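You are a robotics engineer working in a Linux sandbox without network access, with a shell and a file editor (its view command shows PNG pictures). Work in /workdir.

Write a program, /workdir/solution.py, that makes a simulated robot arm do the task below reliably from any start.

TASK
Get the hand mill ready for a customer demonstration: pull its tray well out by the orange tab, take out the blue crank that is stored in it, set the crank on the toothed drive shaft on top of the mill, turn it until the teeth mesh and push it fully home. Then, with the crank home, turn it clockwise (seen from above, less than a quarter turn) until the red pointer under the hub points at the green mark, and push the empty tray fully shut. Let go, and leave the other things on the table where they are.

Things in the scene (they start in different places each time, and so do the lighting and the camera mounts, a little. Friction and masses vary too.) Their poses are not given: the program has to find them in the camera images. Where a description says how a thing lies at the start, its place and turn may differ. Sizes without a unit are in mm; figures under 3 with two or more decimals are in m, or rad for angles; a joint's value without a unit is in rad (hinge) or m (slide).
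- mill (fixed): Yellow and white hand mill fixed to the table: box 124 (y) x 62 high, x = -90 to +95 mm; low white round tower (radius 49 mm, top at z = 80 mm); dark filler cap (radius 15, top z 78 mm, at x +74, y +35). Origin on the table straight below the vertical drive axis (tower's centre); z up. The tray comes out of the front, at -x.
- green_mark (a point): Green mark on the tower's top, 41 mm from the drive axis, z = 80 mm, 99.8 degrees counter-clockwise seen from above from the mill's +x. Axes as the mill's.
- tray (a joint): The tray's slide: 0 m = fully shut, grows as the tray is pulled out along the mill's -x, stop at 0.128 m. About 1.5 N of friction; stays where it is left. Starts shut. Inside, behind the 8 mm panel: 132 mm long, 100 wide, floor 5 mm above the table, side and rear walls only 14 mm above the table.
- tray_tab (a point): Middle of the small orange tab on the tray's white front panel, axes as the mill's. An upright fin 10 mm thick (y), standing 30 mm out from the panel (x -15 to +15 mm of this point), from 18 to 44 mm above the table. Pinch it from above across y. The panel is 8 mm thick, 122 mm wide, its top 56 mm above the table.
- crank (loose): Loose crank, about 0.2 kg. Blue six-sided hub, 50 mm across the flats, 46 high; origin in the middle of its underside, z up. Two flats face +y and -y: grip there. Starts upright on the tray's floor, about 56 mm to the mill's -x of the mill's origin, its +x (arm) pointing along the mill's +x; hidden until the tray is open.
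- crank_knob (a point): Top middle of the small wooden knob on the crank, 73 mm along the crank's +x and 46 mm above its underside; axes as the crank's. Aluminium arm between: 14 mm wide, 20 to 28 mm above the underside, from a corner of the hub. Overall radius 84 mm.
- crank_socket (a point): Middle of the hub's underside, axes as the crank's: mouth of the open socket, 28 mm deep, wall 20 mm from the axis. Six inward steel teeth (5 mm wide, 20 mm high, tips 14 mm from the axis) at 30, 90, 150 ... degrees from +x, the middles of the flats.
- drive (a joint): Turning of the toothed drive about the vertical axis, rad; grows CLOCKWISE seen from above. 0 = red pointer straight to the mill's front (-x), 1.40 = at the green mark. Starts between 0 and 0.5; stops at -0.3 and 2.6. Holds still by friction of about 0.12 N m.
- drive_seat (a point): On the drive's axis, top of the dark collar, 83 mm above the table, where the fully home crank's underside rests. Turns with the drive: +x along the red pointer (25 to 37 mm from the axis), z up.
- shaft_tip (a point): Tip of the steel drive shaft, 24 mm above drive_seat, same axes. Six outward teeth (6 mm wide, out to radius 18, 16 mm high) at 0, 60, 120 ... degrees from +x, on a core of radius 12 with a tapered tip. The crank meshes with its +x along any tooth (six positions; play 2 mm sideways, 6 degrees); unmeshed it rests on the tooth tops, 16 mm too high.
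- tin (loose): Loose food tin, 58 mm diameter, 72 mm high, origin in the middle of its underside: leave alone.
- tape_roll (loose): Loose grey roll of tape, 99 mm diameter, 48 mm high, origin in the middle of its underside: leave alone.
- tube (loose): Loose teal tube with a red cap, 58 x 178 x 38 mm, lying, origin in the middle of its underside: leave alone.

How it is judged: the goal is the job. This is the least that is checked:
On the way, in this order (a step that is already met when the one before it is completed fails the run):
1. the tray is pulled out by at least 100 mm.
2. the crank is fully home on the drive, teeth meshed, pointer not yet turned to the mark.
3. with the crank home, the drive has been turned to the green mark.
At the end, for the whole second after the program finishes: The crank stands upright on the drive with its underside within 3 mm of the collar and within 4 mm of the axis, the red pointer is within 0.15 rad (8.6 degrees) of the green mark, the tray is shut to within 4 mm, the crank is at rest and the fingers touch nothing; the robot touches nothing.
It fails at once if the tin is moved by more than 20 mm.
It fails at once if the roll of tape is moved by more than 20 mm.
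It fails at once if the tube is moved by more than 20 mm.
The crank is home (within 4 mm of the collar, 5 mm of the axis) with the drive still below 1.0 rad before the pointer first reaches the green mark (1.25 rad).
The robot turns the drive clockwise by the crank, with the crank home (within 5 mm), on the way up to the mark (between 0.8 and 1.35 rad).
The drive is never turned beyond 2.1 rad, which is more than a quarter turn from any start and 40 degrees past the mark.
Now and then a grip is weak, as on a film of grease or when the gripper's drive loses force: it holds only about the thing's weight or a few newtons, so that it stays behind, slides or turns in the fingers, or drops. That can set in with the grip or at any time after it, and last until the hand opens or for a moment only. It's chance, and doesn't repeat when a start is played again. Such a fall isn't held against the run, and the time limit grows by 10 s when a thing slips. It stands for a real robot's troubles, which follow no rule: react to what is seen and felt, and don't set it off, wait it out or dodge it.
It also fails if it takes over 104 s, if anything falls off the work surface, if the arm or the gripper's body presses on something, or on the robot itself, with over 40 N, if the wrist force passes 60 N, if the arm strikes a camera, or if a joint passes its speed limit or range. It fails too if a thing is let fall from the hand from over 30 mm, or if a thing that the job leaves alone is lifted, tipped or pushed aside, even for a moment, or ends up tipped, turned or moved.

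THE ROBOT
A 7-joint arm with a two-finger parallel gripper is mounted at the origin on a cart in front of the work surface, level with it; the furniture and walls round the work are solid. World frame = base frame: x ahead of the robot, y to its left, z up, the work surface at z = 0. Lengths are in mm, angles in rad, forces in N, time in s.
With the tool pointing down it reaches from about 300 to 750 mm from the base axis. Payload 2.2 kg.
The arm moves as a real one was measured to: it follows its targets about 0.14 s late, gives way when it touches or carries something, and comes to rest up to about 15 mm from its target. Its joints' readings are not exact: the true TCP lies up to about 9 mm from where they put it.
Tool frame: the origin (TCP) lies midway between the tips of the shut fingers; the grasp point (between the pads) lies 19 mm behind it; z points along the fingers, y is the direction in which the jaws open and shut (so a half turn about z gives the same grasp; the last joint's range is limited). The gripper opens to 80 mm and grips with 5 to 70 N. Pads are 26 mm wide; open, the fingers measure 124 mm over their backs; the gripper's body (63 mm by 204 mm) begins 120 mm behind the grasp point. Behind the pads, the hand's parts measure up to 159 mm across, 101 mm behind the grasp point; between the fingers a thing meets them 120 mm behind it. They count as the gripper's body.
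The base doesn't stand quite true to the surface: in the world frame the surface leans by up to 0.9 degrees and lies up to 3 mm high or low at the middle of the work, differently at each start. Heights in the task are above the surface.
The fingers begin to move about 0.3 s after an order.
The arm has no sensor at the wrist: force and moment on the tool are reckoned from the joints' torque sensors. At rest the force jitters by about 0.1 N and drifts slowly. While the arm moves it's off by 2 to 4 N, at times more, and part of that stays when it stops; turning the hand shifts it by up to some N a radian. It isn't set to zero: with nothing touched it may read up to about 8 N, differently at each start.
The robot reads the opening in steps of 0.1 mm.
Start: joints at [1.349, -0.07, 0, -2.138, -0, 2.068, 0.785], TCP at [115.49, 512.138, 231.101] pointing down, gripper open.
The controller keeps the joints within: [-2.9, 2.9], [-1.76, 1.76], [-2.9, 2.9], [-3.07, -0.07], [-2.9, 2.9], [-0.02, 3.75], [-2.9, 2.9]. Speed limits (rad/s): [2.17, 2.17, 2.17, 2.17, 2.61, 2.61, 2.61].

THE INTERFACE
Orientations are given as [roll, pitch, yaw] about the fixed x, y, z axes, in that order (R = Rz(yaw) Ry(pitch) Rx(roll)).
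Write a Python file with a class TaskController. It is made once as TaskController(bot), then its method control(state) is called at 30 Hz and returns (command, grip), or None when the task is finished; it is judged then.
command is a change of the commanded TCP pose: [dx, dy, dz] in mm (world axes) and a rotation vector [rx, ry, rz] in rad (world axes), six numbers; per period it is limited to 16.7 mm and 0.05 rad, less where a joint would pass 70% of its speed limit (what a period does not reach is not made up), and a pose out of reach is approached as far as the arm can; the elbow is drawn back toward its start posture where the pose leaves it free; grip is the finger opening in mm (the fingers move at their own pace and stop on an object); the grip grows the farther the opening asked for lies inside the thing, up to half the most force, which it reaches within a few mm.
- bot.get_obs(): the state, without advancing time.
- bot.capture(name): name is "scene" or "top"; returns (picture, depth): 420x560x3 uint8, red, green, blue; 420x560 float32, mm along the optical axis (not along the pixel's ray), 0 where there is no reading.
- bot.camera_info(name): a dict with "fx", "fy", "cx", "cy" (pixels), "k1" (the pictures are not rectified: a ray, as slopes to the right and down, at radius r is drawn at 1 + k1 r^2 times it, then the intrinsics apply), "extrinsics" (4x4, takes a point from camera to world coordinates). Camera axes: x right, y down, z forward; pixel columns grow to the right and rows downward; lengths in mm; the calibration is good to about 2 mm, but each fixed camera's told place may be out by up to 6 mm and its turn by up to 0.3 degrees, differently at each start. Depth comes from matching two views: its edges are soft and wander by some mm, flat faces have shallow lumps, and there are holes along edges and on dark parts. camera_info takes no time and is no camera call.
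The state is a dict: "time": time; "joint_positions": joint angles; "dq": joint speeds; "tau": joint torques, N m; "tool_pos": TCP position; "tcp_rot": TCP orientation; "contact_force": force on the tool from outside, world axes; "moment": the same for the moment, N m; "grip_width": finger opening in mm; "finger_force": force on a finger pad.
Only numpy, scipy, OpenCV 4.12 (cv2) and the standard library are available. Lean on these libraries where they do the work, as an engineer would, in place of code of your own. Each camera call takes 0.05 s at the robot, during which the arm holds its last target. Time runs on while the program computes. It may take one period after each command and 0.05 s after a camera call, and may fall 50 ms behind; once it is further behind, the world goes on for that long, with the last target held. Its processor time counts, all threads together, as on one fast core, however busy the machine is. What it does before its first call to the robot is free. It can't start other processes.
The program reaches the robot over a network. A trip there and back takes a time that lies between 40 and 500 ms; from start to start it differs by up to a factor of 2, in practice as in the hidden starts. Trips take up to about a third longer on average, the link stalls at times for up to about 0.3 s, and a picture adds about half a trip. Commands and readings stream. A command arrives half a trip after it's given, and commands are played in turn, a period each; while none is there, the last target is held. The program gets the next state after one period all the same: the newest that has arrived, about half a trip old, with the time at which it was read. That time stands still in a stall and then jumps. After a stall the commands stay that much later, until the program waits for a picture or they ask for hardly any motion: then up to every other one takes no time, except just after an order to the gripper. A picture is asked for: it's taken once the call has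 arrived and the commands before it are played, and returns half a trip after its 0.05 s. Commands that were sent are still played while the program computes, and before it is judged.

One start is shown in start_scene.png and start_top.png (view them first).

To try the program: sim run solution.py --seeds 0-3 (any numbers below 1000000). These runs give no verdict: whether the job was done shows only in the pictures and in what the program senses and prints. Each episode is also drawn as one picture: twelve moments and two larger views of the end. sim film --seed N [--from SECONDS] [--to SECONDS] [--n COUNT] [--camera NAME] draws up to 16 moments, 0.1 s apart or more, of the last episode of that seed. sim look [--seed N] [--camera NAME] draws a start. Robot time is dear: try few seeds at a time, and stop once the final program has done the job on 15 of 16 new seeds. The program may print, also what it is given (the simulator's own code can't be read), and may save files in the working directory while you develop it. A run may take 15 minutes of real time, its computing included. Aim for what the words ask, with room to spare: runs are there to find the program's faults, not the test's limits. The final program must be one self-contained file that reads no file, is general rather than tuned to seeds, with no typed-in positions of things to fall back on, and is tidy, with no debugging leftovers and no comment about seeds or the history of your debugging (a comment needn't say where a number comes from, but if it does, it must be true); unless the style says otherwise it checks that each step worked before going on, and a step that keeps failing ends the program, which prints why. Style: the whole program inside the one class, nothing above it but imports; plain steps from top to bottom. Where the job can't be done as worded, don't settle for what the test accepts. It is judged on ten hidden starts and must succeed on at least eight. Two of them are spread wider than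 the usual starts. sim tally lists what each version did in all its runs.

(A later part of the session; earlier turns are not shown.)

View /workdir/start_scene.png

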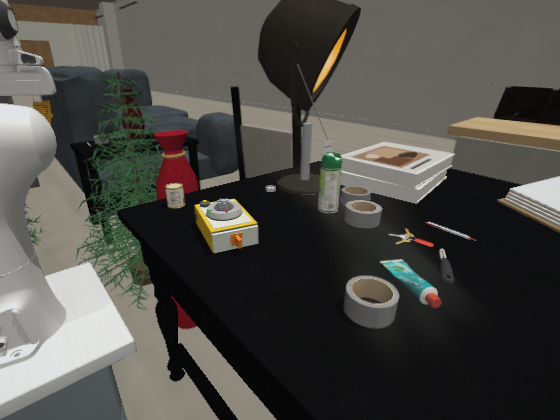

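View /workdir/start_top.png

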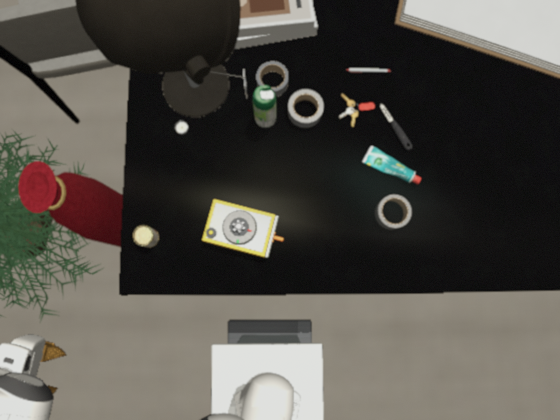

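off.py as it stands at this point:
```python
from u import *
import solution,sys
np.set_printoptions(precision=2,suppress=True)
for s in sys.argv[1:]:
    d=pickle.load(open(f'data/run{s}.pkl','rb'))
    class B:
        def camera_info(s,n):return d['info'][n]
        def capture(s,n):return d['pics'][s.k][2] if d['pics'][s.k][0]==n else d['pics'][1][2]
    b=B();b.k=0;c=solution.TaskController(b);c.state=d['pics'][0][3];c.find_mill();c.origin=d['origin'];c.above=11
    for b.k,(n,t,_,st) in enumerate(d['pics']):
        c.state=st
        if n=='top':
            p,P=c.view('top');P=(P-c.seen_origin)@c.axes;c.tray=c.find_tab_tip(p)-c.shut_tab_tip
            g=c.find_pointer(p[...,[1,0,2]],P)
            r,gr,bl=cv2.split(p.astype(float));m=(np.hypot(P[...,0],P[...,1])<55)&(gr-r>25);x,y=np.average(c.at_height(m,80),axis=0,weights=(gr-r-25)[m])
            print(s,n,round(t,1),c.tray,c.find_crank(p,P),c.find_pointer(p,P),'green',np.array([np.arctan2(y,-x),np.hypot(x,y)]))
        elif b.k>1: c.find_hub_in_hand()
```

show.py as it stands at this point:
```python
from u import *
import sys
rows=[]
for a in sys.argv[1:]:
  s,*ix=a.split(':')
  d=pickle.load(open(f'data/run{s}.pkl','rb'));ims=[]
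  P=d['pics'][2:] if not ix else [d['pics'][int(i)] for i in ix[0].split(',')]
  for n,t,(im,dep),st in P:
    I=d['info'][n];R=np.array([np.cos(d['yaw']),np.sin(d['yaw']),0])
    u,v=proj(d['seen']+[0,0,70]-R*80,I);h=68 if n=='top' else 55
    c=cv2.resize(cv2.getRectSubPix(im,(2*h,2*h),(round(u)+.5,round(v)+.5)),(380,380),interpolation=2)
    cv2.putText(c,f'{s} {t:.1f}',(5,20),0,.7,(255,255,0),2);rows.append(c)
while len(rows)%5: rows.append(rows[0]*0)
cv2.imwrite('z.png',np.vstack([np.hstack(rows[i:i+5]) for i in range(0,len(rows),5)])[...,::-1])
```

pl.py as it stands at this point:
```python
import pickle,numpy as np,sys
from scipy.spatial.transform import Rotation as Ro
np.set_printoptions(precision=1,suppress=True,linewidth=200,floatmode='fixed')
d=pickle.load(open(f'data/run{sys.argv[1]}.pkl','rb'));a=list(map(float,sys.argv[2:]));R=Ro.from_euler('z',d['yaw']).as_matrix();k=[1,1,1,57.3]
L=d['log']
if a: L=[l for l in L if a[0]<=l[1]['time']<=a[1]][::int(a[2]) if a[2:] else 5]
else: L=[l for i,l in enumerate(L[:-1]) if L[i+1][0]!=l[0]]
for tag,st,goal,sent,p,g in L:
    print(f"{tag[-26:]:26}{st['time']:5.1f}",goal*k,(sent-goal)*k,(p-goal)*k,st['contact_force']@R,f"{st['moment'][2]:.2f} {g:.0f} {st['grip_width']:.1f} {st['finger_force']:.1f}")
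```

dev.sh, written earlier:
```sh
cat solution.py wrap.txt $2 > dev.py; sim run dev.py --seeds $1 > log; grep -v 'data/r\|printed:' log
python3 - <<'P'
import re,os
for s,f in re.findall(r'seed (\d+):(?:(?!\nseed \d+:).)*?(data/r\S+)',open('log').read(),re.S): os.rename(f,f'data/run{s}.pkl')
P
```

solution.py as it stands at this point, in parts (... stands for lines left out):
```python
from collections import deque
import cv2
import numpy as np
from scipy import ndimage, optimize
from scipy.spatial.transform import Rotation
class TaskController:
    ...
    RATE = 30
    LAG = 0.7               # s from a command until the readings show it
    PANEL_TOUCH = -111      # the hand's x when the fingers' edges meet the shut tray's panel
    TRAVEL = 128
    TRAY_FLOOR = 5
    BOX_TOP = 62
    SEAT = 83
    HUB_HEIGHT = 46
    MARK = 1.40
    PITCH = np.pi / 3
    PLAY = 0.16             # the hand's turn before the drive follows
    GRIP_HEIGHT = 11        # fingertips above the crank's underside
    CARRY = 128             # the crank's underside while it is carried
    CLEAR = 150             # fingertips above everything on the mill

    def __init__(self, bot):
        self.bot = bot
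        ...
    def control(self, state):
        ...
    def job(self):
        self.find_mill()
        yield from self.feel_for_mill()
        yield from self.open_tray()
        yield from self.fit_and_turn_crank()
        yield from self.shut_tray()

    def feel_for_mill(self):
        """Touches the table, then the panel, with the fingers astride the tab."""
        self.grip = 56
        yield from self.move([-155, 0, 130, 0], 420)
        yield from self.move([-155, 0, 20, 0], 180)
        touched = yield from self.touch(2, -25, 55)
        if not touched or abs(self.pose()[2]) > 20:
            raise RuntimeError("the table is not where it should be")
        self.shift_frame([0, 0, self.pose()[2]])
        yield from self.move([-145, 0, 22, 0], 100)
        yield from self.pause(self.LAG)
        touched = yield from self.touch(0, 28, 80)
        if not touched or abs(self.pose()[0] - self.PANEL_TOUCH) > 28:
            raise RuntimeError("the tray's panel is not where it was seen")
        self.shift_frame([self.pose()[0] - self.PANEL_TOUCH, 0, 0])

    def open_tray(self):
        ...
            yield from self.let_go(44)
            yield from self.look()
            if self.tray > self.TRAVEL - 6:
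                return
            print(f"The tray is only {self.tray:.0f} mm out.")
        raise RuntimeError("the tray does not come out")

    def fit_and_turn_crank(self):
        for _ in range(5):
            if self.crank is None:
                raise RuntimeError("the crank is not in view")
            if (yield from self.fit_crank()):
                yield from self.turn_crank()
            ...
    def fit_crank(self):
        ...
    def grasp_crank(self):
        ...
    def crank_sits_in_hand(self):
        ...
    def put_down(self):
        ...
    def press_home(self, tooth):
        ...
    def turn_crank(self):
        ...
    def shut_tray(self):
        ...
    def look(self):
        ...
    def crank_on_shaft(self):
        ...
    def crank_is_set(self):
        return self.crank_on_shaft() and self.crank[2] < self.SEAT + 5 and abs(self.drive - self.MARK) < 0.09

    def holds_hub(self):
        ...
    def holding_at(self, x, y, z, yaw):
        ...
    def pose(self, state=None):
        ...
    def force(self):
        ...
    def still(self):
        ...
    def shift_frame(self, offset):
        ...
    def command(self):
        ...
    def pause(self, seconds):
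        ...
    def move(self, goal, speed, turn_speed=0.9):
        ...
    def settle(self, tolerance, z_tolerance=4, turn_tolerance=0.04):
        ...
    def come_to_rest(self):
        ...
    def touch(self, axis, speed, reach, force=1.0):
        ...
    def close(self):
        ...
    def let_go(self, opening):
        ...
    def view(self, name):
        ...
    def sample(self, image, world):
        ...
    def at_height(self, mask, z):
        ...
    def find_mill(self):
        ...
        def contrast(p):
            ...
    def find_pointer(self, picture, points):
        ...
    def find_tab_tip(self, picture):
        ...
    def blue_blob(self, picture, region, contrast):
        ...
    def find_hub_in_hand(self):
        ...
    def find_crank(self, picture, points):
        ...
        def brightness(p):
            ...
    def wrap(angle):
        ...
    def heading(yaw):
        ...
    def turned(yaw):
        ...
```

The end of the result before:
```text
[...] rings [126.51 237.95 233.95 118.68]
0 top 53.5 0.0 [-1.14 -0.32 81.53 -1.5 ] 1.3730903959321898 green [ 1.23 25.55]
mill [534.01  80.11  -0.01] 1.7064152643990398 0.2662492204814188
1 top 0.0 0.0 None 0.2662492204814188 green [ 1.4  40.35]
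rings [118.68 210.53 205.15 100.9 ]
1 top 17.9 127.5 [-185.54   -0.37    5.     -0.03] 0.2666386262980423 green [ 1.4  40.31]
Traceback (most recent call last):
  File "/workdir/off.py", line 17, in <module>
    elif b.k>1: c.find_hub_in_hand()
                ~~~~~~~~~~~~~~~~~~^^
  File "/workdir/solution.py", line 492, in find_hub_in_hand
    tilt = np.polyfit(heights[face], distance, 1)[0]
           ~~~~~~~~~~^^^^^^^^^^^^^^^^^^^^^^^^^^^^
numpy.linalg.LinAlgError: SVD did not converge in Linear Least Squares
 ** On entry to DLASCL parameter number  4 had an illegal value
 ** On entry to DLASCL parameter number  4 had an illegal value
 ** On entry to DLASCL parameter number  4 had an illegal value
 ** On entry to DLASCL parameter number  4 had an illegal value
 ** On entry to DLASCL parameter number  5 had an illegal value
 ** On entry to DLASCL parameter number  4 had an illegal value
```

```bash
cd /workdir; python3 off.py 2 5 7 2>&1 | grep -v rings; sed -i '/print("rings"/d' solution.py; bash dev.sh 2-4,6,8,9
```

```text
mill [537.68 179.05   2.8 ] 1.0205102324397255 0.13503940648291732
2 top 0.0 0.0 None 0.13503940648291732 green [ 1.4 40.8]
2 top 17.8 126.5 [-184.99    2.88    5.     -0.07] 0.13602822814421917 green [ 1.4  40.77]
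mill [696.95  70.17  -1.89] 1.1652099090759147 0.026956842363880257
5 top 0.0 0.0 None 0.026956842363880257 green [ 1.38 40.9 ]
5 top 17.8 123.0 [-182.71   -1.25    5.     -0.03] 0.027492204160611152 green [ 1.38 40.89]
5 top 30.1 125.0 [-184.77   -1.54    5.     -0.03] 0.026833919454510843 green [ 1.38 40.88]
hub 120.26964175348864 0.05033223465685386 330 193 81.98439450840203
hub 113.2884909326967 -0.0655112129295478 226 115 115.41097470363967
hub 81.22548470926746 -0.03519584902828599 219 110 83.51797583281564
5 top 52.8 125.0 [-1.4   0.54 80.71 -1.54] 1.3843402209313087 green [ 1.28 21.61]
5 top 61.8 0.0 [-1.34  0.4  80.2  -1.54] 1.3833637960443508 green [ 1.29 20.58]
mill [588.92 246.25  14.64] 1.126655179377479 0.38921072364425024
7 top 0.0 0.0 None 0.38921072364425024 green [ 1.38 41.14]
7 top 19.5 126.5 [-185.85    3.95    5.      0.03] 0.38878711514016157 green [ 1.38 41.14]
hub 120.89121883605034 0.03933787174138742 281 158 93.21258652631028
hub 117.10316298213532 0.019167096202299318 198 98 113.7175420955854
hub 83.51035929364441 -0.06165489149429159 191 95 81.96425429362198
7 top 42.9 126.5 [-2.68  0.98 84.14 -1.47] 1.3552098648328401 green [ 1.31 22.93]
7 top 52.3 0.0 [-2.33  0.85 82.99 -1.47] 1.3556367358874992 green [ 1.3  23.05]
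seed 2: ran (53.96 s, 0.28 s of it while the program computed)
  peaks (forces smoothed over 0.04 s; joint_speed as a share of its limit): {'wrist_N': 23.57, 'joint_speed': 0.5}
    mill [537.68 179.05   2.8 ] 1.0205102324397255 0.13503940648291732
    shift [0.  0.  1.2]
    shift [-5.5  0.   0. ]
    shift [ 0.  -1.1  0. ]
    look 18.2 127.5 [-185.96    2.66    5.     -0.03] 0.13563636516696512
    held -0.9486673236032618 12.116369161228942 48.278
    hub 115.73796668867833 -0.01502478039790235 362 217 87.83915863116823
    slid 2.709954742224653
    hub 112.16721320429647 0.004625515239302744 248 133 115.36182626272435
    slid 3.351907701895499
    pressed [ 2.42 -1.46 -0.45  0.  ] 9.670675183820297 0
    hub 83.40944720183678 0.004833930250433371 247 135 82.54789084525737
    turned [-0.15 -4.82 94.77 -1.54] -1.5599999999999998
    look 42.3 127.5 [-1.54 -0.06 86.51 -1.57] 1.4785696709489882
    shut [-110.9    -3.53   22.31   -0.  ]
    look 51.6 0.0 [-1.49 -0.14 86.49 -1.57] 1.4772164284587137
    Done: crank home, pointer at the mark, tray shut.
seed 3: ran (51.58 s, 0.26 s of it while the program computed)
  peaks (forces smoothed over 0.04 s; joint_speed as a share of its limit): {'wrist_N': 14.3, 'joint_speed': 0.52}
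    mill [657.88  84.17   4.1 ] 1.411845280112825 0.3733179868817714
    shift [0.  0.  1.7]
    shift [-0.4  0.   0. ]
    shift [ 0.  -4.3  0. ]
    look 18.4 128.0 [-186.15   -0.65    5.     -0.03] 0.37311724743475
    held 1.307595608545225 10.813658315396426 48.480000000000004
    hub 117.11756197555016 0.0745223664781164 301 164 107.86770863402029
    slid 1.6447337134762847
    hub 114.07070801584845 -0.1271114368921969 253 138 116.14486106981131
    slid 2.0985754134579935
    pressed [ 0.32 -1.54  1.44  0.  ] 8.622871910369799 0
    hub 81.40557934512012 0.02916432122460047 237 128 84.44314153391782
    turned [-0.08  0.56 95.78 -1.54] -1.5599999999999998
    look 41.1 128.0 [-1.36  2.9  86.56 -1.5 ] 1.4237427287479694
    shut [-110.91   -0.19   23.97    0.  ]
    look 49.6 0.0 [-1.15  2.48 84.77 -1.5 ] 1.4233707462447784
    Done: crank home, pointer at the mark, tray shut.
seed 4: ran (59.05 s, 0.3 s of it while the program computed)
  peaks (forces smoothed over 0.04 s; joint_speed as a share of its limit): {'wrist_N': 20.04, 'joint_speed': 0.53}
    mill [622.13  -8.68  -8.65] 1.3404373685454447 0.30814826085638475
    shift [0.  0.  5.1]
    shift [-5.7  0.   0. ]
    shift [ 0.  -8.1  0. ]
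    look 20.8 128.5 [-184.67   -1.67    5.     -0.03] 0.3081655671935695
    held 1.408979057272392 11.022158280130093 48.379
    hub 119.07153985375668 0.0419793422509823 370 215 94.40336437618137
    slid 1.1461830651544318
    hub 113.06493899394654 0.10064414537065161 295 167 114.4945073150287
    slid 1.9606213573565157
    pressed [ 1.05 -1.42 -0.92 -0.  ] 9.454967857864512 0
    hub 80.6114746635603 0.029884523854860914 276 154 82.07680761608592
    turned [ 0.47  0.32 93.   -1.54] -1.5599999999999998
    look 47.8 128.5 [-0.09 -0.52 83.43 -1.61] 1.4673515767864087
    shut [-110.68   -7.04   22.81    0.  ]
    look 56.6 0.0 [-0.13 -0.38 84.01 -1.57] 1.4672894025628007
    Done: crank home, pointer at the mark, tray shut.
seed 6: ran (53.5 s, 0.28 s of it while the program computed)
  peaks (forces smoothed over 0.04 s; joint_speed as a share of its limit): {'wrist_N': 15.8, 'joint_speed': 0.51}
    mill [654.44  88.83  10.21] 1.2442281404514024 0.32484349769903337
    shift [0. 0. 4.]
    shift [-2.2  0.   0. ]
    shift [ 0.  -4.9  0. ]
    look 18.4 126.0 [-183.8     0.69    5.      0.  ] 0.3257350200396941
    held 0.5657547094052394 10.94419866215814 48.278
    hub 120.77237351335512 0.06618012738869182 337 200 105.14007500559221
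    slid -0.23318530463082254
    hub 115.58889450159927 -0.00929387165912381 263 148 115.77654544421212
    slid 0.152245654769942
    pressed [ 1.23 -1.99 -0.09  0.01] 8.633989630269017 0
    hub 82.68263371446328 -0.0364556299857866 246 134 82.90564780758532
    turned [ 0.07 -1.16 94.02 -1.54] -1.5599999999999998
    look 42.2 126.0 [-0.56  0.23 83.85 -1.54] 1.4342781249448882
    shut [-110.87   -2.1    24.63    0.  ]
    look 51.2 0.0 [-0.53  0.19 83.65 -1.57] 1.4335898436385253
    Done: crank home, pointer at the mark, tray shut.
seed 8: ran (57.23 s, 0.25 s of it while the program computed)
  peaks (forces smoothed over 0.04 s; joint_speed as a share of its limit): {'wrist_N': 27.06, 'joint_speed': 0.55}
    mill [463.33  80.31   4.21] 1.5716797150800526 0.038524118728820014
    shift [0.  0.  1.3]
    shift [-2.2  0.   0. ]
    shift [ 0.  -4.2  0. ]
    look 20.2 127.5 [-184.03   -1.64    5.     -0.03] 0.037178919398468735
    held 1.082360883938295 11.00122538929022 48.379
    hub 119.74640745082041 0.07366799855425003 343 195 99.23927446365883
    slid 0.009452156673688705
    hub 114.5324995308082 -0.007003785729521052 275 151 114.95432059973317
    slid 1.0108407928335623
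    pressed [ 0.49 -1.79 -0.3  -0.  ] 9.617220151462604 0
    hub 82.8527013665949 0.11857342773385175 264 140 82.70391730609745
    turned [ 0.19 -1.41 93.69 -1.54] -1.5599999999999998
    look 46.2 127.5 [-0.83 -0.01 84.99 -1.5 ] 1.4766676088687942
    shut [-110.76   -4.97   23.5     0.  ]
    look 55.0 0.0 [-0.76 -0.09 84.19 -1.5 ] 1.4786042812215436
    Done: crank home, pointer at the mark, tray shut.
seed 9: ran (54.48 s, 0.24 s of it while the program computed)
  peaks (forces smoothed over 0.04 s; joint_speed as a share of its limit): {'wrist_N': 14.3, 'joint_speed': 0.49}
    mill [632.33 178.27   3.73] 1.569533749756859 0.014674664376305057
    shift [0.  0.  0.6]
    shift [-7.  0.  0.]
    shift [0.  2.8 0. ]
    look 19.2 127.5 [-184.46    5.84    5.      0.07] 0.015293138661065946
    held 1.1789895314024064 10.54068780927045 48.480000000000004
    hub 117.03853650075669 -0.034721029336934724 252 121 102.46330006479604
    slid 1.845131628671112
    hub 115.45756762156944 0.07839458145212623 208 100 116.18352850616357
    slid 0.6748961677526353
    pressed [-0.26 -2.01 -0.98 -0.  ] 8.128738102079053 0
    hub 82.88110763677648 0.012994894592572128 196 91 82.01592099643692
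    turned [ 0.17 -0.47 92.56 -1.54] -1.5599999999999998
    look 43.8 127.5 [-1.12  0.3  83.18 -1.57] 1.415521083081031
    shut [-110.78   -1.58   24.41    0.  ]
    look 52.4 0.0 [-0.95  0.12 82.38 -1.57] 1.4138781017184865
    Done: crank home, pointer at the mark, tray shut.
seed 2 drawn, picture: /workdir/pics/film_25_2.png
seed 3 drawn, picture: /workdir/pics/film_25_3.png
seed 4 drawn, picture: /workdir/pics/film_25_4.png
seed 6 drawn, picture: /workdir/pics/film_25_6.png
seed 8 drawn, picture: /workdir/pics/film_25_8.png
seed 9 drawn, picture: /workdir/pics/film_25_9.png
6 run
```

```bash
cd /workdir; sed -i 's/PLAY = 0.16 /PLAY = 0.14 /; s/self.crank\[2\] < self.SEAT + 5 and abs(self.drive - self.MARK) < 0.09/self.crank[2] < self.SEAT + 8 and abs(self.drive - self.MARK) < 0.1/; s/self.touch(2, -25, 55)/self.touch(2, -18, 50)/' solution.py
cat > f1.txt <<'E'
    PLAN={575:('drop',-150),534:('drop',-100),538:('drop',-55),658:('drop',-20),622:('weak','grasp',49.75),697:('weak','press',49.75),654:('aim',0.42,0,0),589:('aim',0,9,-8),463:('weak','open_tray',9.98),632:('blip',4),576:('weak','turn_crank/move',49.9),582:('blip',6)}
    done=False;on=False;n=0
    def fault(s,st,r,tag):
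        f=s.PLAN[min(s.PLAN,key=lambda k:abs(k-s.seen_origin[0]))]
        if s.done: return r
        if f[0]=='aim':
            if 'grasp' in tag:
                print('FAULT',f);s.drive+=f[1];s.done=True
                h=s.holding_at
                def g(x,y,z,yaw): return h(x+f[2],y+f[3],z,yaw)
                s.holding_at=g
            return r
        if not s.on and r[1]==0:
            if f[0]=='drop': s.on=tag.endswith('fit_crank/move') and s.goal[0]>f[1]
            if f[0]=='weak': s.on=f[1] in tag.replace('fit_and_turn_crank','')
            if f[0]=='blip': s.on=tag.endswith('fit_crank/move') and s.goal[2]>100
            if s.on: print('FAULT',f,st['time'])
        if s.on:
            s.n+=1
            if r[1]>0 or (f[0]=='drop' and s.n>18) or (f[0]=='blip' and s.n>f[1]): s.done=True;return r
            return r[0],{'drop':51,'blip':50.3,'weak':f[-1]}[f[0]]
        return r
E
bash dev.sh 0-9 f1.txt | grep -v 'shift\|mill \[\|drawn'
```

```text
seed 0: ran (79.53 s, 0.58 s of it while the program computed)
  peaks (forces smoothed over 0.04 s; joint_speed as a share of its limit): {'wrist_N': 17.84, 'joint_speed': 0.63}
    look 17.6 127.5 [-185.04    4.9     5.     -0.03] 0.268408902493199
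    held -0.970896693638525 12.095948894612988 48.783
    hub 117.02182504465536 0.0676689974274923 330 186 77.66115279130116
    slid 2.353860859094766
    FAULT ('drop', -150) 26.5417
    The crank is not in the hand.
    look 33.8 127.0 [-141.62  -33.52    5.      0.07] 0.2682822135606709
    held -2.059522795960674 10.169540955203491 43.833999999999996
    The fingers did not close on the hub's flats.
    look 43.8 126.0 [-137.71  -34.23    5.      0.  ] 0.26698454000600863
    held -0.765659024999252 10.168143207841986 45.248000000000005
    hub 117.38342795477244 0.26705659643269636 320 172 98.98849316659926
    The crank is not in the hand.
    look 56.0 123.0 [-134.81  -32.13    5.      2.86] 0.26602898422514065
    held -0.8676457328650834 10.421734510085997 4.949
    The fingers did not close on the hub's flats.
    look 65.6 125.0 [-171.8   -38.22    5.      1.12] 0.26689445064641865
    held 9.391274643489078 7.241114914632181 34.34
    The fingers did not close on the hub's flats.
    look 77.1 97.5 [-138.     16.02    5.     -2.23] 0.2675241376422604
    Stopped: the crank cannot be brought home with the pointer at the mark
seed 1: stopped at 104.01 s: out of time (104.01 s, 0.3 s of it while the program computed)
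  peaks (forces smoothed over 0.04 s; joint_speed as a share of its limit): {'wrist_N': 41.82, 'joint_speed': 0.55}
    look 17.8 127.5 [-185.3    -0.4     5.     -0.03] 0.26625428506778287
    held 0.9632382528066251 11.432695532771401 48.379
    hub 116.58914678182553 0.07983762942840252 309 155 112.47164999311315
    slid 3.71670838633338
    FAULT ('drop', -100) 27.025
    The crank is not in the hand.
    look 35.1 127.5 [-148.56 -104.16  -23.47   -2.51] 0.2668515985029926
    held 3.152094409446343 21.96206578820554 48.480000000000004
    hub 128.41822533092392 0.0005961719507813354 125 33 101.63950651890012
    slid -18.747376692990713
    The crank has slid -19 mm and tilted 0.00 rad in the fingers.
    look 56.4 127.5 [-121.5   -17.91    5.      2.9 ] 0.26667934481002925
    held -0.9787314354897524 39.487750228813134 33.128
    The fingers did not close on the hub's flats.
    look 69.3 127.5 [-148.42  -23.83    5.      2.69] 0.26680047966288656
    held -1.2504264374033138 23.865999137679726 27.775000000000002
    The fingers did not close on the hub's flats.
    look 82.2 122.0 [-121.38   21.77    5.     -2.72] 0.2663805086566167
    held 0.2759521409461205 12.157681342455792 48.177
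    hub 114.63380705255547 0.14998700580043497 273 99 111.9586903244564
    slid 3.5239422211796665
    hub 109.37052359907906 0.08229604430231874 231 57 114.72541663145014
    slid 5.585310945066169
seed 2: ran (61.54 s, 0.33 s of it while the program computed)
  peaks (forces smoothed over 0.04 s; joint_speed as a share of its limit): {'wrist_N': 20.01, 'joint_speed': 0.49}
    look 18.4 127.5 [-185.96    2.66    5.     -0.03] 0.13521719916216335
    held -0.9695225713297954 12.052627685098756 48.379
    hub 116.97118488220511 -0.014940117782887369 359 218 87.01193487941826
    slid 1.396628053556256
    FAULT ('drop', -55) 27.7583
    hub 84.26309558121089 0.055096656377130654 258 140 119.52233464806146
    The crank is not in the hand.
    look 34.4 127.5 [-2.02 -1.85 87.06 -0.14] 0.13965079103600508
    held -1.0586703335181518 12.420320874646265 48.177
    pressed [-2.1  -2.64  3.8   0.01] 9.41458193032844 0
    hub 83.92735317487214 0.02917175655588084 245 133 86.79993424767228
    turned [-0.76 -1.16 99.4  -1.53] -1.54
    look 50.1 127.5 [-2.07  0.04 86.05 -1.57] 1.4232089471504294
    shut [-111.16   -2.96   22.05   -0.  ]
    look 59.3 0.0 [-2.4   0.11 87.35 -1.54] 1.423164099654169
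    Done: crank home, pointer at the mark, tray shut.
seed 3: ran (61.48 s, 0.32 s of it while the program computed)
  peaks (forces smoothed over 0.04 s; joint_speed as a share of its limit): {'wrist_N': 13.06, 'joint_speed': 0.52}
    look 18.4 128.0 [-186.15   -0.64    5.     -0.07] 0.37317120994786784
    held 1.2853983186577438 10.76318349643348 48.580999999999996
    hub 117.06463532830662 0.06838679977613962 303 166 107.87810946779305
    slid 1.694354696492141
    FAULT ('drop', -20) 28.4333
    hub 81.71995589084321 0.05911350948288545 270 147 119.32369162021935
    The crank is not in the hand.
    look 34.5 128.0 [-1.97  2.42 84.54 -0.38] 0.3709968610256793
    held -1.9118357917464133 7.7811973444024005 48.580999999999996
    pressed [ 0.    0.31  1.05 -0.  ] 8.63194084574074 0
    hub 80.66098388477867 0.01904097851855846 240 131 84.0541788811614
    turned [-0.25 -0.1  91.96 -1.52] -1.54
    look 51.0 128.0 [-1.54  2.47 84.74 -1.5 ] 1.3826890447465416
    shut [-110.72    0.65   23.67    0.  ]
    look 59.4 0.0 [-1.63  2.66 85.32 -1.5 ] 1.3823193970604073
    Done: crank home, pointer at the mark, tray shut.
seed 4: ran (60.28 s, 0.28 s of it while the program computed)
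  peaks (forces smoothed over 0.04 s; joint_speed as a share of its limit): {'wrist_N': 15.56, 'joint_speed': 0.53}
    look 20.8 128.5 [-184.67   -1.67    5.     -0.03] 0.3081655671935695
    FAULT ('weak', 'grasp', 49.75) 27.4333
    held 1.4079851778975596 10.910032848398657 49.894
    hub 118.33572210247803 0.07905053897094247 370 217 91.24715270339698
    slid 1.899313835392178
    hub 111.77596013801309 0.04578973239476467 300 172 114.51790911315211
    slid 3.151516370195651
    pressed [ 0.76 -1.63 -1.23 -0.  ] 8.786803483729674 0
    hub 80.05650435043397 -0.011473303198782144 282 158 81.77466453224557
    turned [ 0.35  0.65 84.46 -1.52] -1.54
    look 49.0 128.5 [-0.4   0.52 84.14 -1.57] 1.3785272470315857
    shut [-110.66   -6.7    22.98    0.  ]
    look 57.8 0.0 [-0.47  0.72 85.07 -1.57] 1.3779604952458122
    Done: crank home, pointer at the mark, tray shut.
seed 5: ran (52.82 s, 0.27 s of it while the program computed)
  peaks (forces smoothed over 0.04 s; joint_speed as a share of its limit): {'wrist_N': 12.47, 'joint_speed': 0.57}
    look 18.4 127.0 [-186.89   -1.77    5.     -0.03] 0.0272689773215238
    held 1.1053690836696755 10.428991269234665 48.379
    hub 116.8371994509852 -0.0235739329693052 341 198 104.99349327109255
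    slid 3.9734003156543736
    hub 108.66964346358816 0.02087910490273356 235 124 114.7570176680072
    slid 6.0222784130554885
    FAULT ('weak', 'press', 49.75) 31.2167
    pressed [-0.24 -0.85  2.38  0.  ] 8.659051498786392 0
    hub 80.0633915249216 -0.036828492975483296 231 116 85.37921524509147
    turned [-0.91  1.57 94.14 -1.52] -1.54
    look 41.8 127.0 [-1.35  0.41 80.24 -1.5 ] 1.346188220030218
    shut [-110.8    -0.73   24.04    0.01]
    look 50.7 0.0 [-1.68  0.75 81.79 -1.5 ] 1.3465446768751697
    Done: crank home, pointer at the mark, tray shut.
seed 6: ran (80.56 s, 0.33 s of it while the program computed)
  peaks (forces smoothed over 0.04 s; joint_speed as a share of its limit): {'wrist_N': 18.68, 'joint_speed': 0.47}
    look 18.7 126.0 [-183.8     0.69    5.      0.  ] 0.3250847493571766
    FAULT ('aim', 0.42, 0, 0)
    held 0.5495081320507265 10.690332634210996 48.278
    hub 121.4768026605308 0.06193449836997226 335 197 100.35403110308914
    slid -0.9862162660947291
    hub 116.41221090611407 -0.08153949401986889 247 130 115.7269817022823
    slid -0.6908973737253064
    pressed [ 0.04  1.47 15.61 -0.27] 7.553410228894505 6.199999999999988
    hub 97.2803436364015 0.08653965752469843 205 93 98.60749128853197
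    The crank is still 14 mm too high.
    pressed [ 2.93 -0.1  13.8  -0.19] 8.029811918672948 6.833333333333319
    hub 97.30784713746326 0.05685693032012494 248 134 96.80430990732127
    The crank is still 14 mm too high.
    look 52.7 126.0 [-1.53  2.11 84.44 -0.35] 0.3309282998619982
    held -2.0911155531326893 8.506595219209544 48.480000000000004
    pressed [-0.15  0.45  1.07 -0.  ] 8.75551255622573 0
    hub 84.14351439648127 0.0019180329112860558 248 134 84.06802041001541
    turned [-0.21 -1.53 92.57 -1.52] -1.54
    look 69.6 126.0 [-1.02  0.51 83.99 -1.57] 1.4066884388502983
    shut [-110.85   -0.91   24.12    0.  ]
    look 78.4 0.0 [-0.99  0.46 83.75 -1.57] 1.4077121595366877
    Done: crank home, pointer at the mark, tray shut.
seed 7: stopped at 104.01 s: out of time (104.01 s, 0.15 s of it while the program computed)
  peaks (forces smoothed over 0.04 s; joint_speed as a share of its limit): {'wrist_N': 19.74, 'joint_speed': 0.38}
    look 18.4 126.5 [-185.91    3.86    5.      0.07] 0.3890997593892891
    FAULT ('aim', 0, 9, -8)
    held -0.7027985711270953 11.136181544373159 48.480000000000004
    hub 117.18326011397255 -0.014845784712032692 277 158 94.80298248561506
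    slid 1.9451973960742066
    hub 113.07338250580878 -0.012233589995203402 198 100 115.20183967098143
    slid 2.0953380266061856
    pressed [-0.99 -3.41 27.05 -0.3 ] 10.61742869351503 6.499999999999987
    hub 106.86832872662168 -0.008381693369262637 197 99 110.04616475868737
    The crank is still 24 mm too high.
    pressed [ 0.81 -6.4  23.4  -0.29] 8.375403778318034 6.4666666666666535
    hub 107.51888128132896 0.027763435289181144 198 100 106.39864537602077
    The crank is still 25 mm too high.
    look 58.2 126.5 [-172.26  -12.29    5.     -0.03] 0.38878093234501593
    held -1.0453588715671305 10.519814571957562 48.379
    hub 116.64081136984329 0.009733222258015777 278 157 95.59451949280287
    slid 2.3771223481090686
    hub 113.52831945059667 0.005748887633673399 200 102 115.29392808405382
    slid 1.7370862252786736
    pressed [-0.66 -3.84 26.66 -0.28] 8.124757750569389 6.566666666666653
    hub 108.10022657976799 -0.024360067625017218 198 99 109.65606874490118
    The crank is still 25 mm too high.
    pressed [-0.17 -5.58 24.66 -0.29] 8.298050222385397 6.566666666666653
    hub 108.27828178159344 0.04004043355298708 198 100 107.65617545049787
    The crank is still 25 mm too high.
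    look 97.3 126.5 [-170.75  -10.82    5.      0.  ] 0.38904949540906897
    held -0.8111220668427565 10.894539017864771 48.379
seed 8: ran (70.5 s, 0.34 s of it while the program computed)
  peaks (forces smoothed over 0.04 s; joint_speed as a share of its limit): {'wrist_N': 21.07, 'joint_speed': 0.53}
    FAULT ('weak', 'open_tray', 9.98) 13.075
    look 21.1 54.0 [-109.85   -1.57    5.      0.56] 0.03775716829089181
    The tray is only 54 mm out.
    look 33.1 127.5 [-184.14   -1.74    5.     -0.03] 0.038763211968773297
    held 1.1853256685187283 11.025684700676546 48.278
    hub 119.44814691856226 0.06372748733330344 349 203 89.71965463297593
    slid 0.6250631347193689
    hub 114.32892883414631 0.005926878832952755 279 153 114.96176158556588
    slid 1.1928847827103084
    pressed [ 0.82 -1.94 -0.36 -0.  ] 9.345939934952229 0
    hub 82.46206061275036 0.13113299822720711 264 139 82.6398692681334
    turned [ 0.26 -1.6  93.66 -1.52] -1.54
    look 59.3 127.5 [-0.78 -0.1  84.81 -1.47] 1.4548904547967603
    shut [-110.72   -4.89   23.54    0.  ]
    look 68.2 0.0 [-0.74 -0.17 84.17 -1.5 ] 1.4561599354339552
    Done: crank home, pointer at the mark, tray shut.
seed 9: ran (66.77 s, 0.34 s of it while the program computed)
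  peaks (forces smoothed over 0.04 s; joint_speed as a share of its limit): {'wrist_N': 12.79, 'joint_speed': 0.49}
    look 18.8 128.0 [-184.46    5.84    5.      0.03] 0.014832909990909944
    held 0.8021631261397288 10.560387019001313 48.278
    FAULT ('blip', 4) 26.8917
    The crank is not in the hand.
    look 31.0 127.0 [-177.74   12.49    5.      0.28] 0.014732048444650505
    held 0.6340866715457861 10.826534132069716 48.278
    hub 116.80788375092672 -0.07959551920130528 199 80 102.13012854456163
    slid 2.1967884048404613
    hub 115.33512662211521 0.05606999600766882 202 96 115.54856765302434
    slid 0.18714052262330938
    pressed [ 0.11 -1.13 -0.94  0.  ] 8.649231669445758 0
    hub 82.5806010253131 0.08578987755287121 197 91 82.05660474991295
    turned [ 0.16 -0.99 92.91 -1.52] -1.54
    look 55.6 127.0 [-1.08  0.14 82.47 -1.54] 1.3598820889198184
    shut [-110.77   -2.97   25.09   -0.  ]
    look 64.5 0.0 [-1.27  0.41 83.65 -1.5 ] 1.3605256288803842
    Done: crank home, pointer at the mark, tray shut.
10 run
```

```bash
cd /workdir; python3 show.py 0; sim film --seed 1 --from 26.5 --to 80 --n 16; python3 pl.py 6 31 39 6
```

View /workdir/z.png

```text
picture: /workdir/pics/part_0_1.png
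ank/fit_crank/settle/pause 31.0 [ -0.4   0.4 126.7 -42.7] [ -2.3 -19.6   2.2  -1.0] [-0.6  0.1 -0.6  0.7] [ 0.4 -1.4  0.3] 0.26 0 48.3 34.9
k/crank_sits_in_hand/pause 31.2 [ -0.4   0.4 126.7 -42.7] [ -2.3 -19.6   2.2  -1.1] [-0.5 -0.3 -0.3  0.6] [-0.4 -0.8 -0.1] 0.12 0 48.3 34.9
k/crank_sits_in_hand/pause 32.0 [ -0.4   0.4 126.7 -42.7] [ -2.3 -19.6   2.2  -1.1] [-0.6 -0.3 -0.3  0.1] [-0.7  0.2 -1.4] -0.06 0 48.3 34.9
crank/fit_crank/press_home 32.2 [ -0.4   0.4 123.7 -42.7] [ -2.3 -19.6   2.2  -1.1] [-0.6 -0.3  2.7  0.1] [-0.8  0.3 -1.2] -0.06 0 48.3 34.9
crank/fit_crank/press_home 32.4 [ -0.4   0.4 120.6 -42.7] [ -2.3 -19.6   1.9  -1.1] [-0.6 -0.3  5.8  0.1] [-0.7  0.3 -1.2] -0.08 0 48.3 34.9
crank/fit_crank/press_home 32.5 [ -0.4   0.4 117.7 -42.7] [ -2.3 -19.6   1.7  -1.1] [-0.6 -0.2  8.1  0.1] [-0.0  0.1 -0.8] -0.00 0 48.3 34.9
crank/fit_crank/press_home 32.8 [ -0.4   0.4 114.8 -42.7] [ -2.3 -19.6   1.5  -1.1] [-0.4 -0.6  8.1  0.1] [-0.1 -1.4 -0.2] 0.25 0 48.3 34.9
crank/fit_crank/press_home 33.0 [ -0.4   0.4 112.0 -42.7] [ -2.3 -19.5   1.3  -1.1] [-0.1 -1.2  6.9  0.1] [ 0.4 -2.6 -2.1] 0.46 0 48.3 34.9
crank/fit_crank/press_home 33.2 [ -0.4   0.4 108.8 -42.7] [ -2.3 -19.2   1.2  -1.1] [ 0.2 -1.6  7.2  0.1] [ 0.2 -1.5 -2.7] 0.29 0 48.3 34.9
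crank/fit_crank/press_home 33.4 [ -0.4   0.4 105.7 -42.7] [ -2.3 -18.8   1.0  -1.1] [ 0.4 -2.1  7.5  0.1] [-0.8 -2.0  0.1] 0.34 0 48.3 34.9
crank/fit_crank/press_home 33.6 [ -0.4   0.4 103.2 -42.7] [ -2.3 -18.3   0.9  -1.1] [ 0.6 -2.5  7.6  0.1] [-0.5 -2.8  0.4] 0.49 0 48.3 34.9
crank/fit_crank/press_home 33.8 [ -0.4   0.4 101.2 -42.7] [ -2.3 -17.6   0.8  -1.1] [ 0.9 -2.9  8.3  0.1] [-1.5 -0.4  4.6] 0.20 0 48.3 35.0
crank/fit_crank/press_home 34.0 [ -0.1   0.7 100.2 -42.3] [ -2.3 -17.0   0.7  -1.1] [ 0.6 -3.2  9.3 -0.3] [-1.6 -0.5  4.8] 0.23 0 48.3 35.0
crank/fit_crank/press_home 34.2 [ -0.6   1.5  99.4 -40.9] [ -2.3 -16.2   0.6  -0.9] [ 1.1 -4.0 10.0 -1.7] [-1.7 -0.5  5.6] 0.29 0 48.3 35.0
crank/fit_crank/press_home 34.4 [ -2.0   1.1  98.9 -39.3] [ -2.7 -15.3   0.6  -0.8] [ 2.5 -3.6 10.6 -3.3] [-1.6 -0.5  6.3] 0.31 0 48.3 35.0
crank/fit_crank/press_home 34.6 [ -2.5  -0.9  98.7 -38.9] [ -3.4 -14.7   0.6  -0.7] [ 3.1 -1.6 10.6 -3.7] [-2.2 -0.3  8.0] 0.31 0 48.3 35.0
crank/fit_crank/press_home 34.8 [ -0.5  -2.8  99.0 -40.7] [ -3.9 -13.3   0.6  -0.6] [ 1.2  0.2 10.3 -1.0] [-2.1  1.3  7.2] 0.09 0 48.3 35.0
crank/fit_crank/press_home 34.9 [  2.7  -1.8  98.8 -44.5] [ -3.5 -11.8   0.6  -0.6] [-2.0 -0.7 10.4  3.8] [-1.3  2.0  5.8] 0.04 0 48.3 35.0
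crank/fit_crank/press_home 35.2 [  3.7   2.0  98.5 -49.1] [ -3.1 -10.4   0.6  -0.5] [-3.0 -4.5 10.8  8.7] [-2.2  1.7  6.4] 0.06 0 48.3 35.0
crank/fit_crank/press_home 35.4 [  0.6   5.4  98.1 -52.5] [-2.7 -9.2  0.6 -0.4] [ 0.5 -7.8 11.1 10.7] [-1.5  0.6  6.0] 0.22 0 48.3 35.0
crank/fit_crank/press_home 35.6 [ -4.6   4.4  97.7 -52.6] [-2.4 -8.2  0.6 -0.4] [ 5.9 -6.7 11.4  7.0] [-4.4 -2.1  7.0] 0.64 0 48.3 35.0
crank/fit_crank/press_home 35.8 [ -6.7  -1.1  98.0 -48.6] [-2.1 -7.2  0.6 -0.4] [ 8.0 -0.9 11.1 -1.0] [-3.3 -2.5  8.5] 0.52 0 48.3 35.0
crank/fit_crank/press_home 36.0 [ -2.8  -6.3  98.6 -41.3] [-1.9 -6.4  0.6 -0.3] [  3.9   4.8  10.6 -10.4] [-1.4 -2.3  7.5] 0.37 0 48.3 35.0
crank/fit_crank/press_home 36.2 [  4.4  -5.8  98.7 -33.0] [-1.7 -5.7  0.6 -0.3] [ -3.2   4.2  10.5 -18.4] [-0.4 -1.4  7.3] 0.23 0 48.3 35.0
crank/fit_crank/press_home 36.4 [  8.0   1.1  98.8 -27.0] [-1.5 -5.0  0.6 -0.2] [ -6.8  -2.7  10.4 -20.4] [-2.7 -3.8  8.1] 0.63 0 48.3 35.0
crank/fit_crank/press_home 36.6 [  3.8   8.4  99.3 -26.1] [-1.3 -4.5  0.6 -0.2] [ -1.8  -9.4   9.9 -13.5] [-4.9 -2.1  8.5] 0.52 0 48.3 35.0
crank/fit_crank/press_home 36.7 [ -5.2   8.9  99.9 -31.4] [-1.2 -4.0  0.6 -0.2] [ 7.5 -8.8  9.1 -2.3] [-4.3 -2.9 10.1] 0.63 0 48.3 35.0
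crank/fit_crank/press_home 37.0 [-10.4   1.0 100.5 -41.8] [-1.0 -3.5  0.6 -0.2] [12.6 -0.2  8.3 13.4] [-5.7 -4.5  7.1] 0.30 0 48.3 35.0
crank/fit_crank/press_home 37.2 [ -6.3  -7.6 100.5 -52.8] [-0.9 -3.1  0.6 -0.2] [ 8.0  8.7  8.4 24.6] [-1.8 -4.5  5.5] 0.33 0 48.3 35.0
crank/fit_crank/press_home 37.4 [  3.1  -9.0  99.8 -60.3] [-0.8 -2.7  0.6 -0.1] [-3.1 10.6  9.2 26.8] [-0.1 -2.9  5.5] 0.50 0 48.3 35.0
crank/fit_crank/press_home 37.6 [  9.4  -1.7  99.6 -61.7] [-0.7 -2.4  0.6 -0.1] [-11.2   2.4   9.6  17.5] [-0.1 -1.8  6.3] 0.35 0 48.3 35.0
crank/fit_crank/press_home 37.8 [  6.6   7.5  99.2 -56.5] [-0.6 -2.2  0.6 -0.1] [-7.8 -6.7 10.2  2.1] [-2.4 -3.6  3.4] 0.61 0 48.3 35.0
crank/fit_crank/press_home 38.0 [ -2.6  10.1  98.2 -46.4] [-0.6 -1.9  0.6 -0.1] [  4.3  -8.9  11.1 -13.4] [-7.0 -7.8  4.3] 0.82 0 48.3 35.0
crank/fit_crank/press_home 38.2 [ -9.8   3.8  97.2 -35.0] [-0.5 -1.7  0.6 -0.1] [ 11.6  -2.5  12.1 -25.0] [-7.7 -8.8  4.0] 0.85 0 48.3 35.0
crank/fit_crank/press_home 38.4 [ -8.3  -5.7  96.7 -26.4] [-0.4 -1.5  0.6 -0.1] [  9.7   7.5  12.5 -29.0] [-7.2 -5.9  8.5] 0.38 0 48.3 35.0
crank/fit_crank/press_home 38.6 [  0.4  -9.6  97.0 -23.4] [-0.4 -1.3  0.6 -0.1] [ -0.2  11.9  12.2 -20.6] [-2.2 -6.3  7.3] 0.59 0 48.3 35.0
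crank/fit_crank/press_home 38.8 [  8.4  -4.3  97.0 -27.2] [-0.3 -1.2  0.6 -0.1] [-8.8  6.3 12.1 -6.0] [-0.3 -3.1  5.7] 0.24 0 48.3 35.0
crank/fit_crank/press_home 39.0 [  8.3   5.2  96.5 -36.4] [-0.3 -1.0  0.6 -0.1] [-8.5 -3.4 12.4  9.7] [-1.7 -2.0  7.6] 0.12 0 48.3 35.0
```

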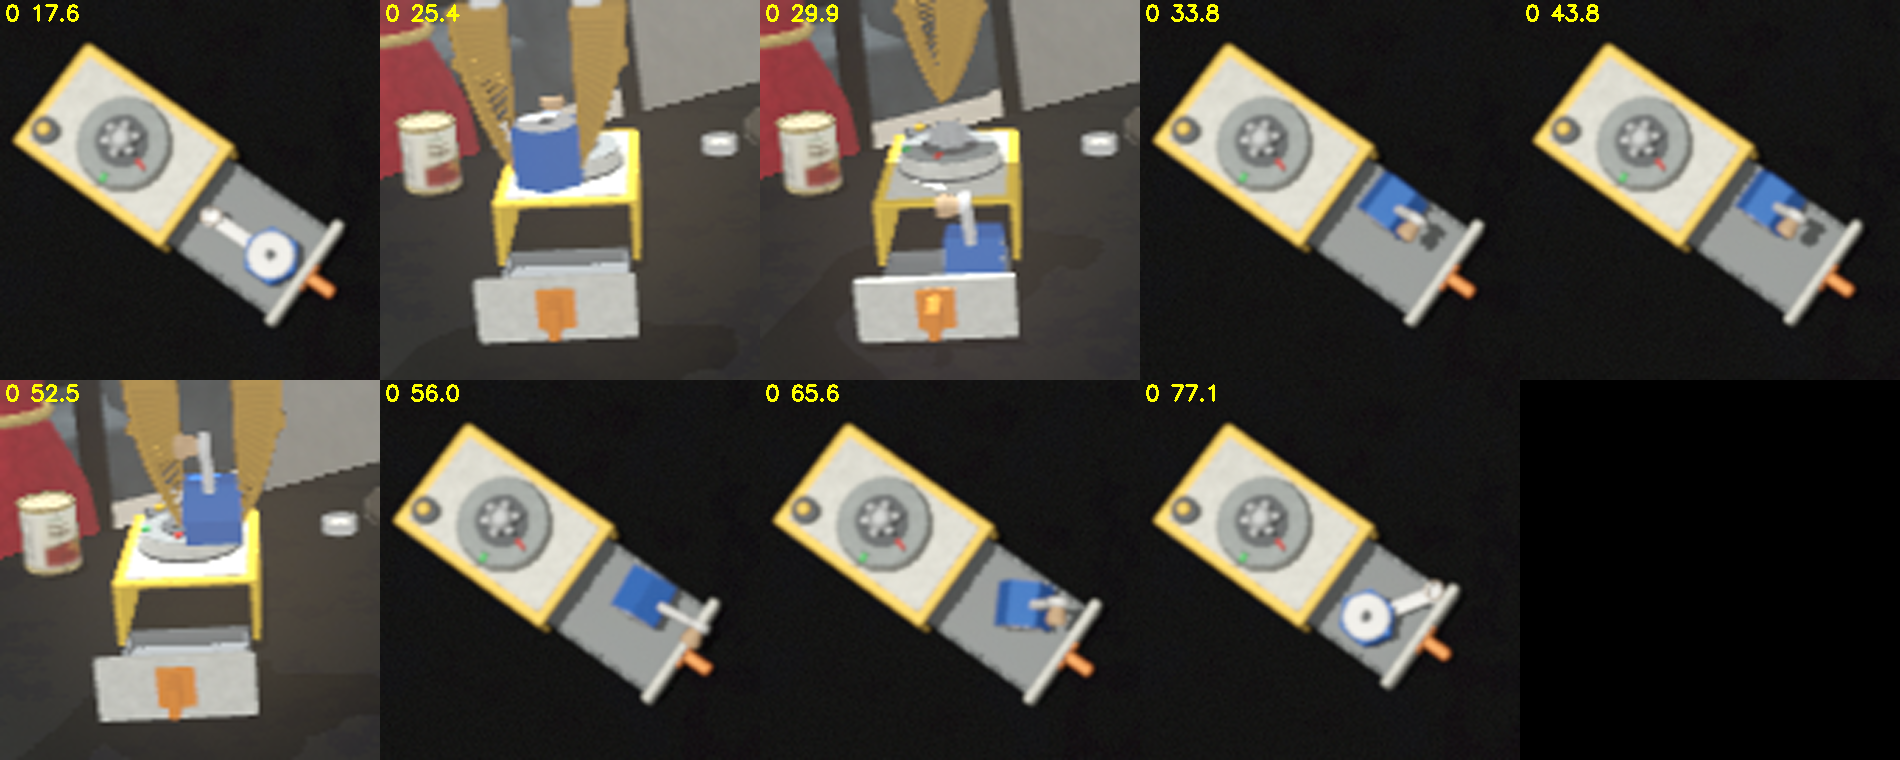

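View /workdir/pics/part_0_1.png

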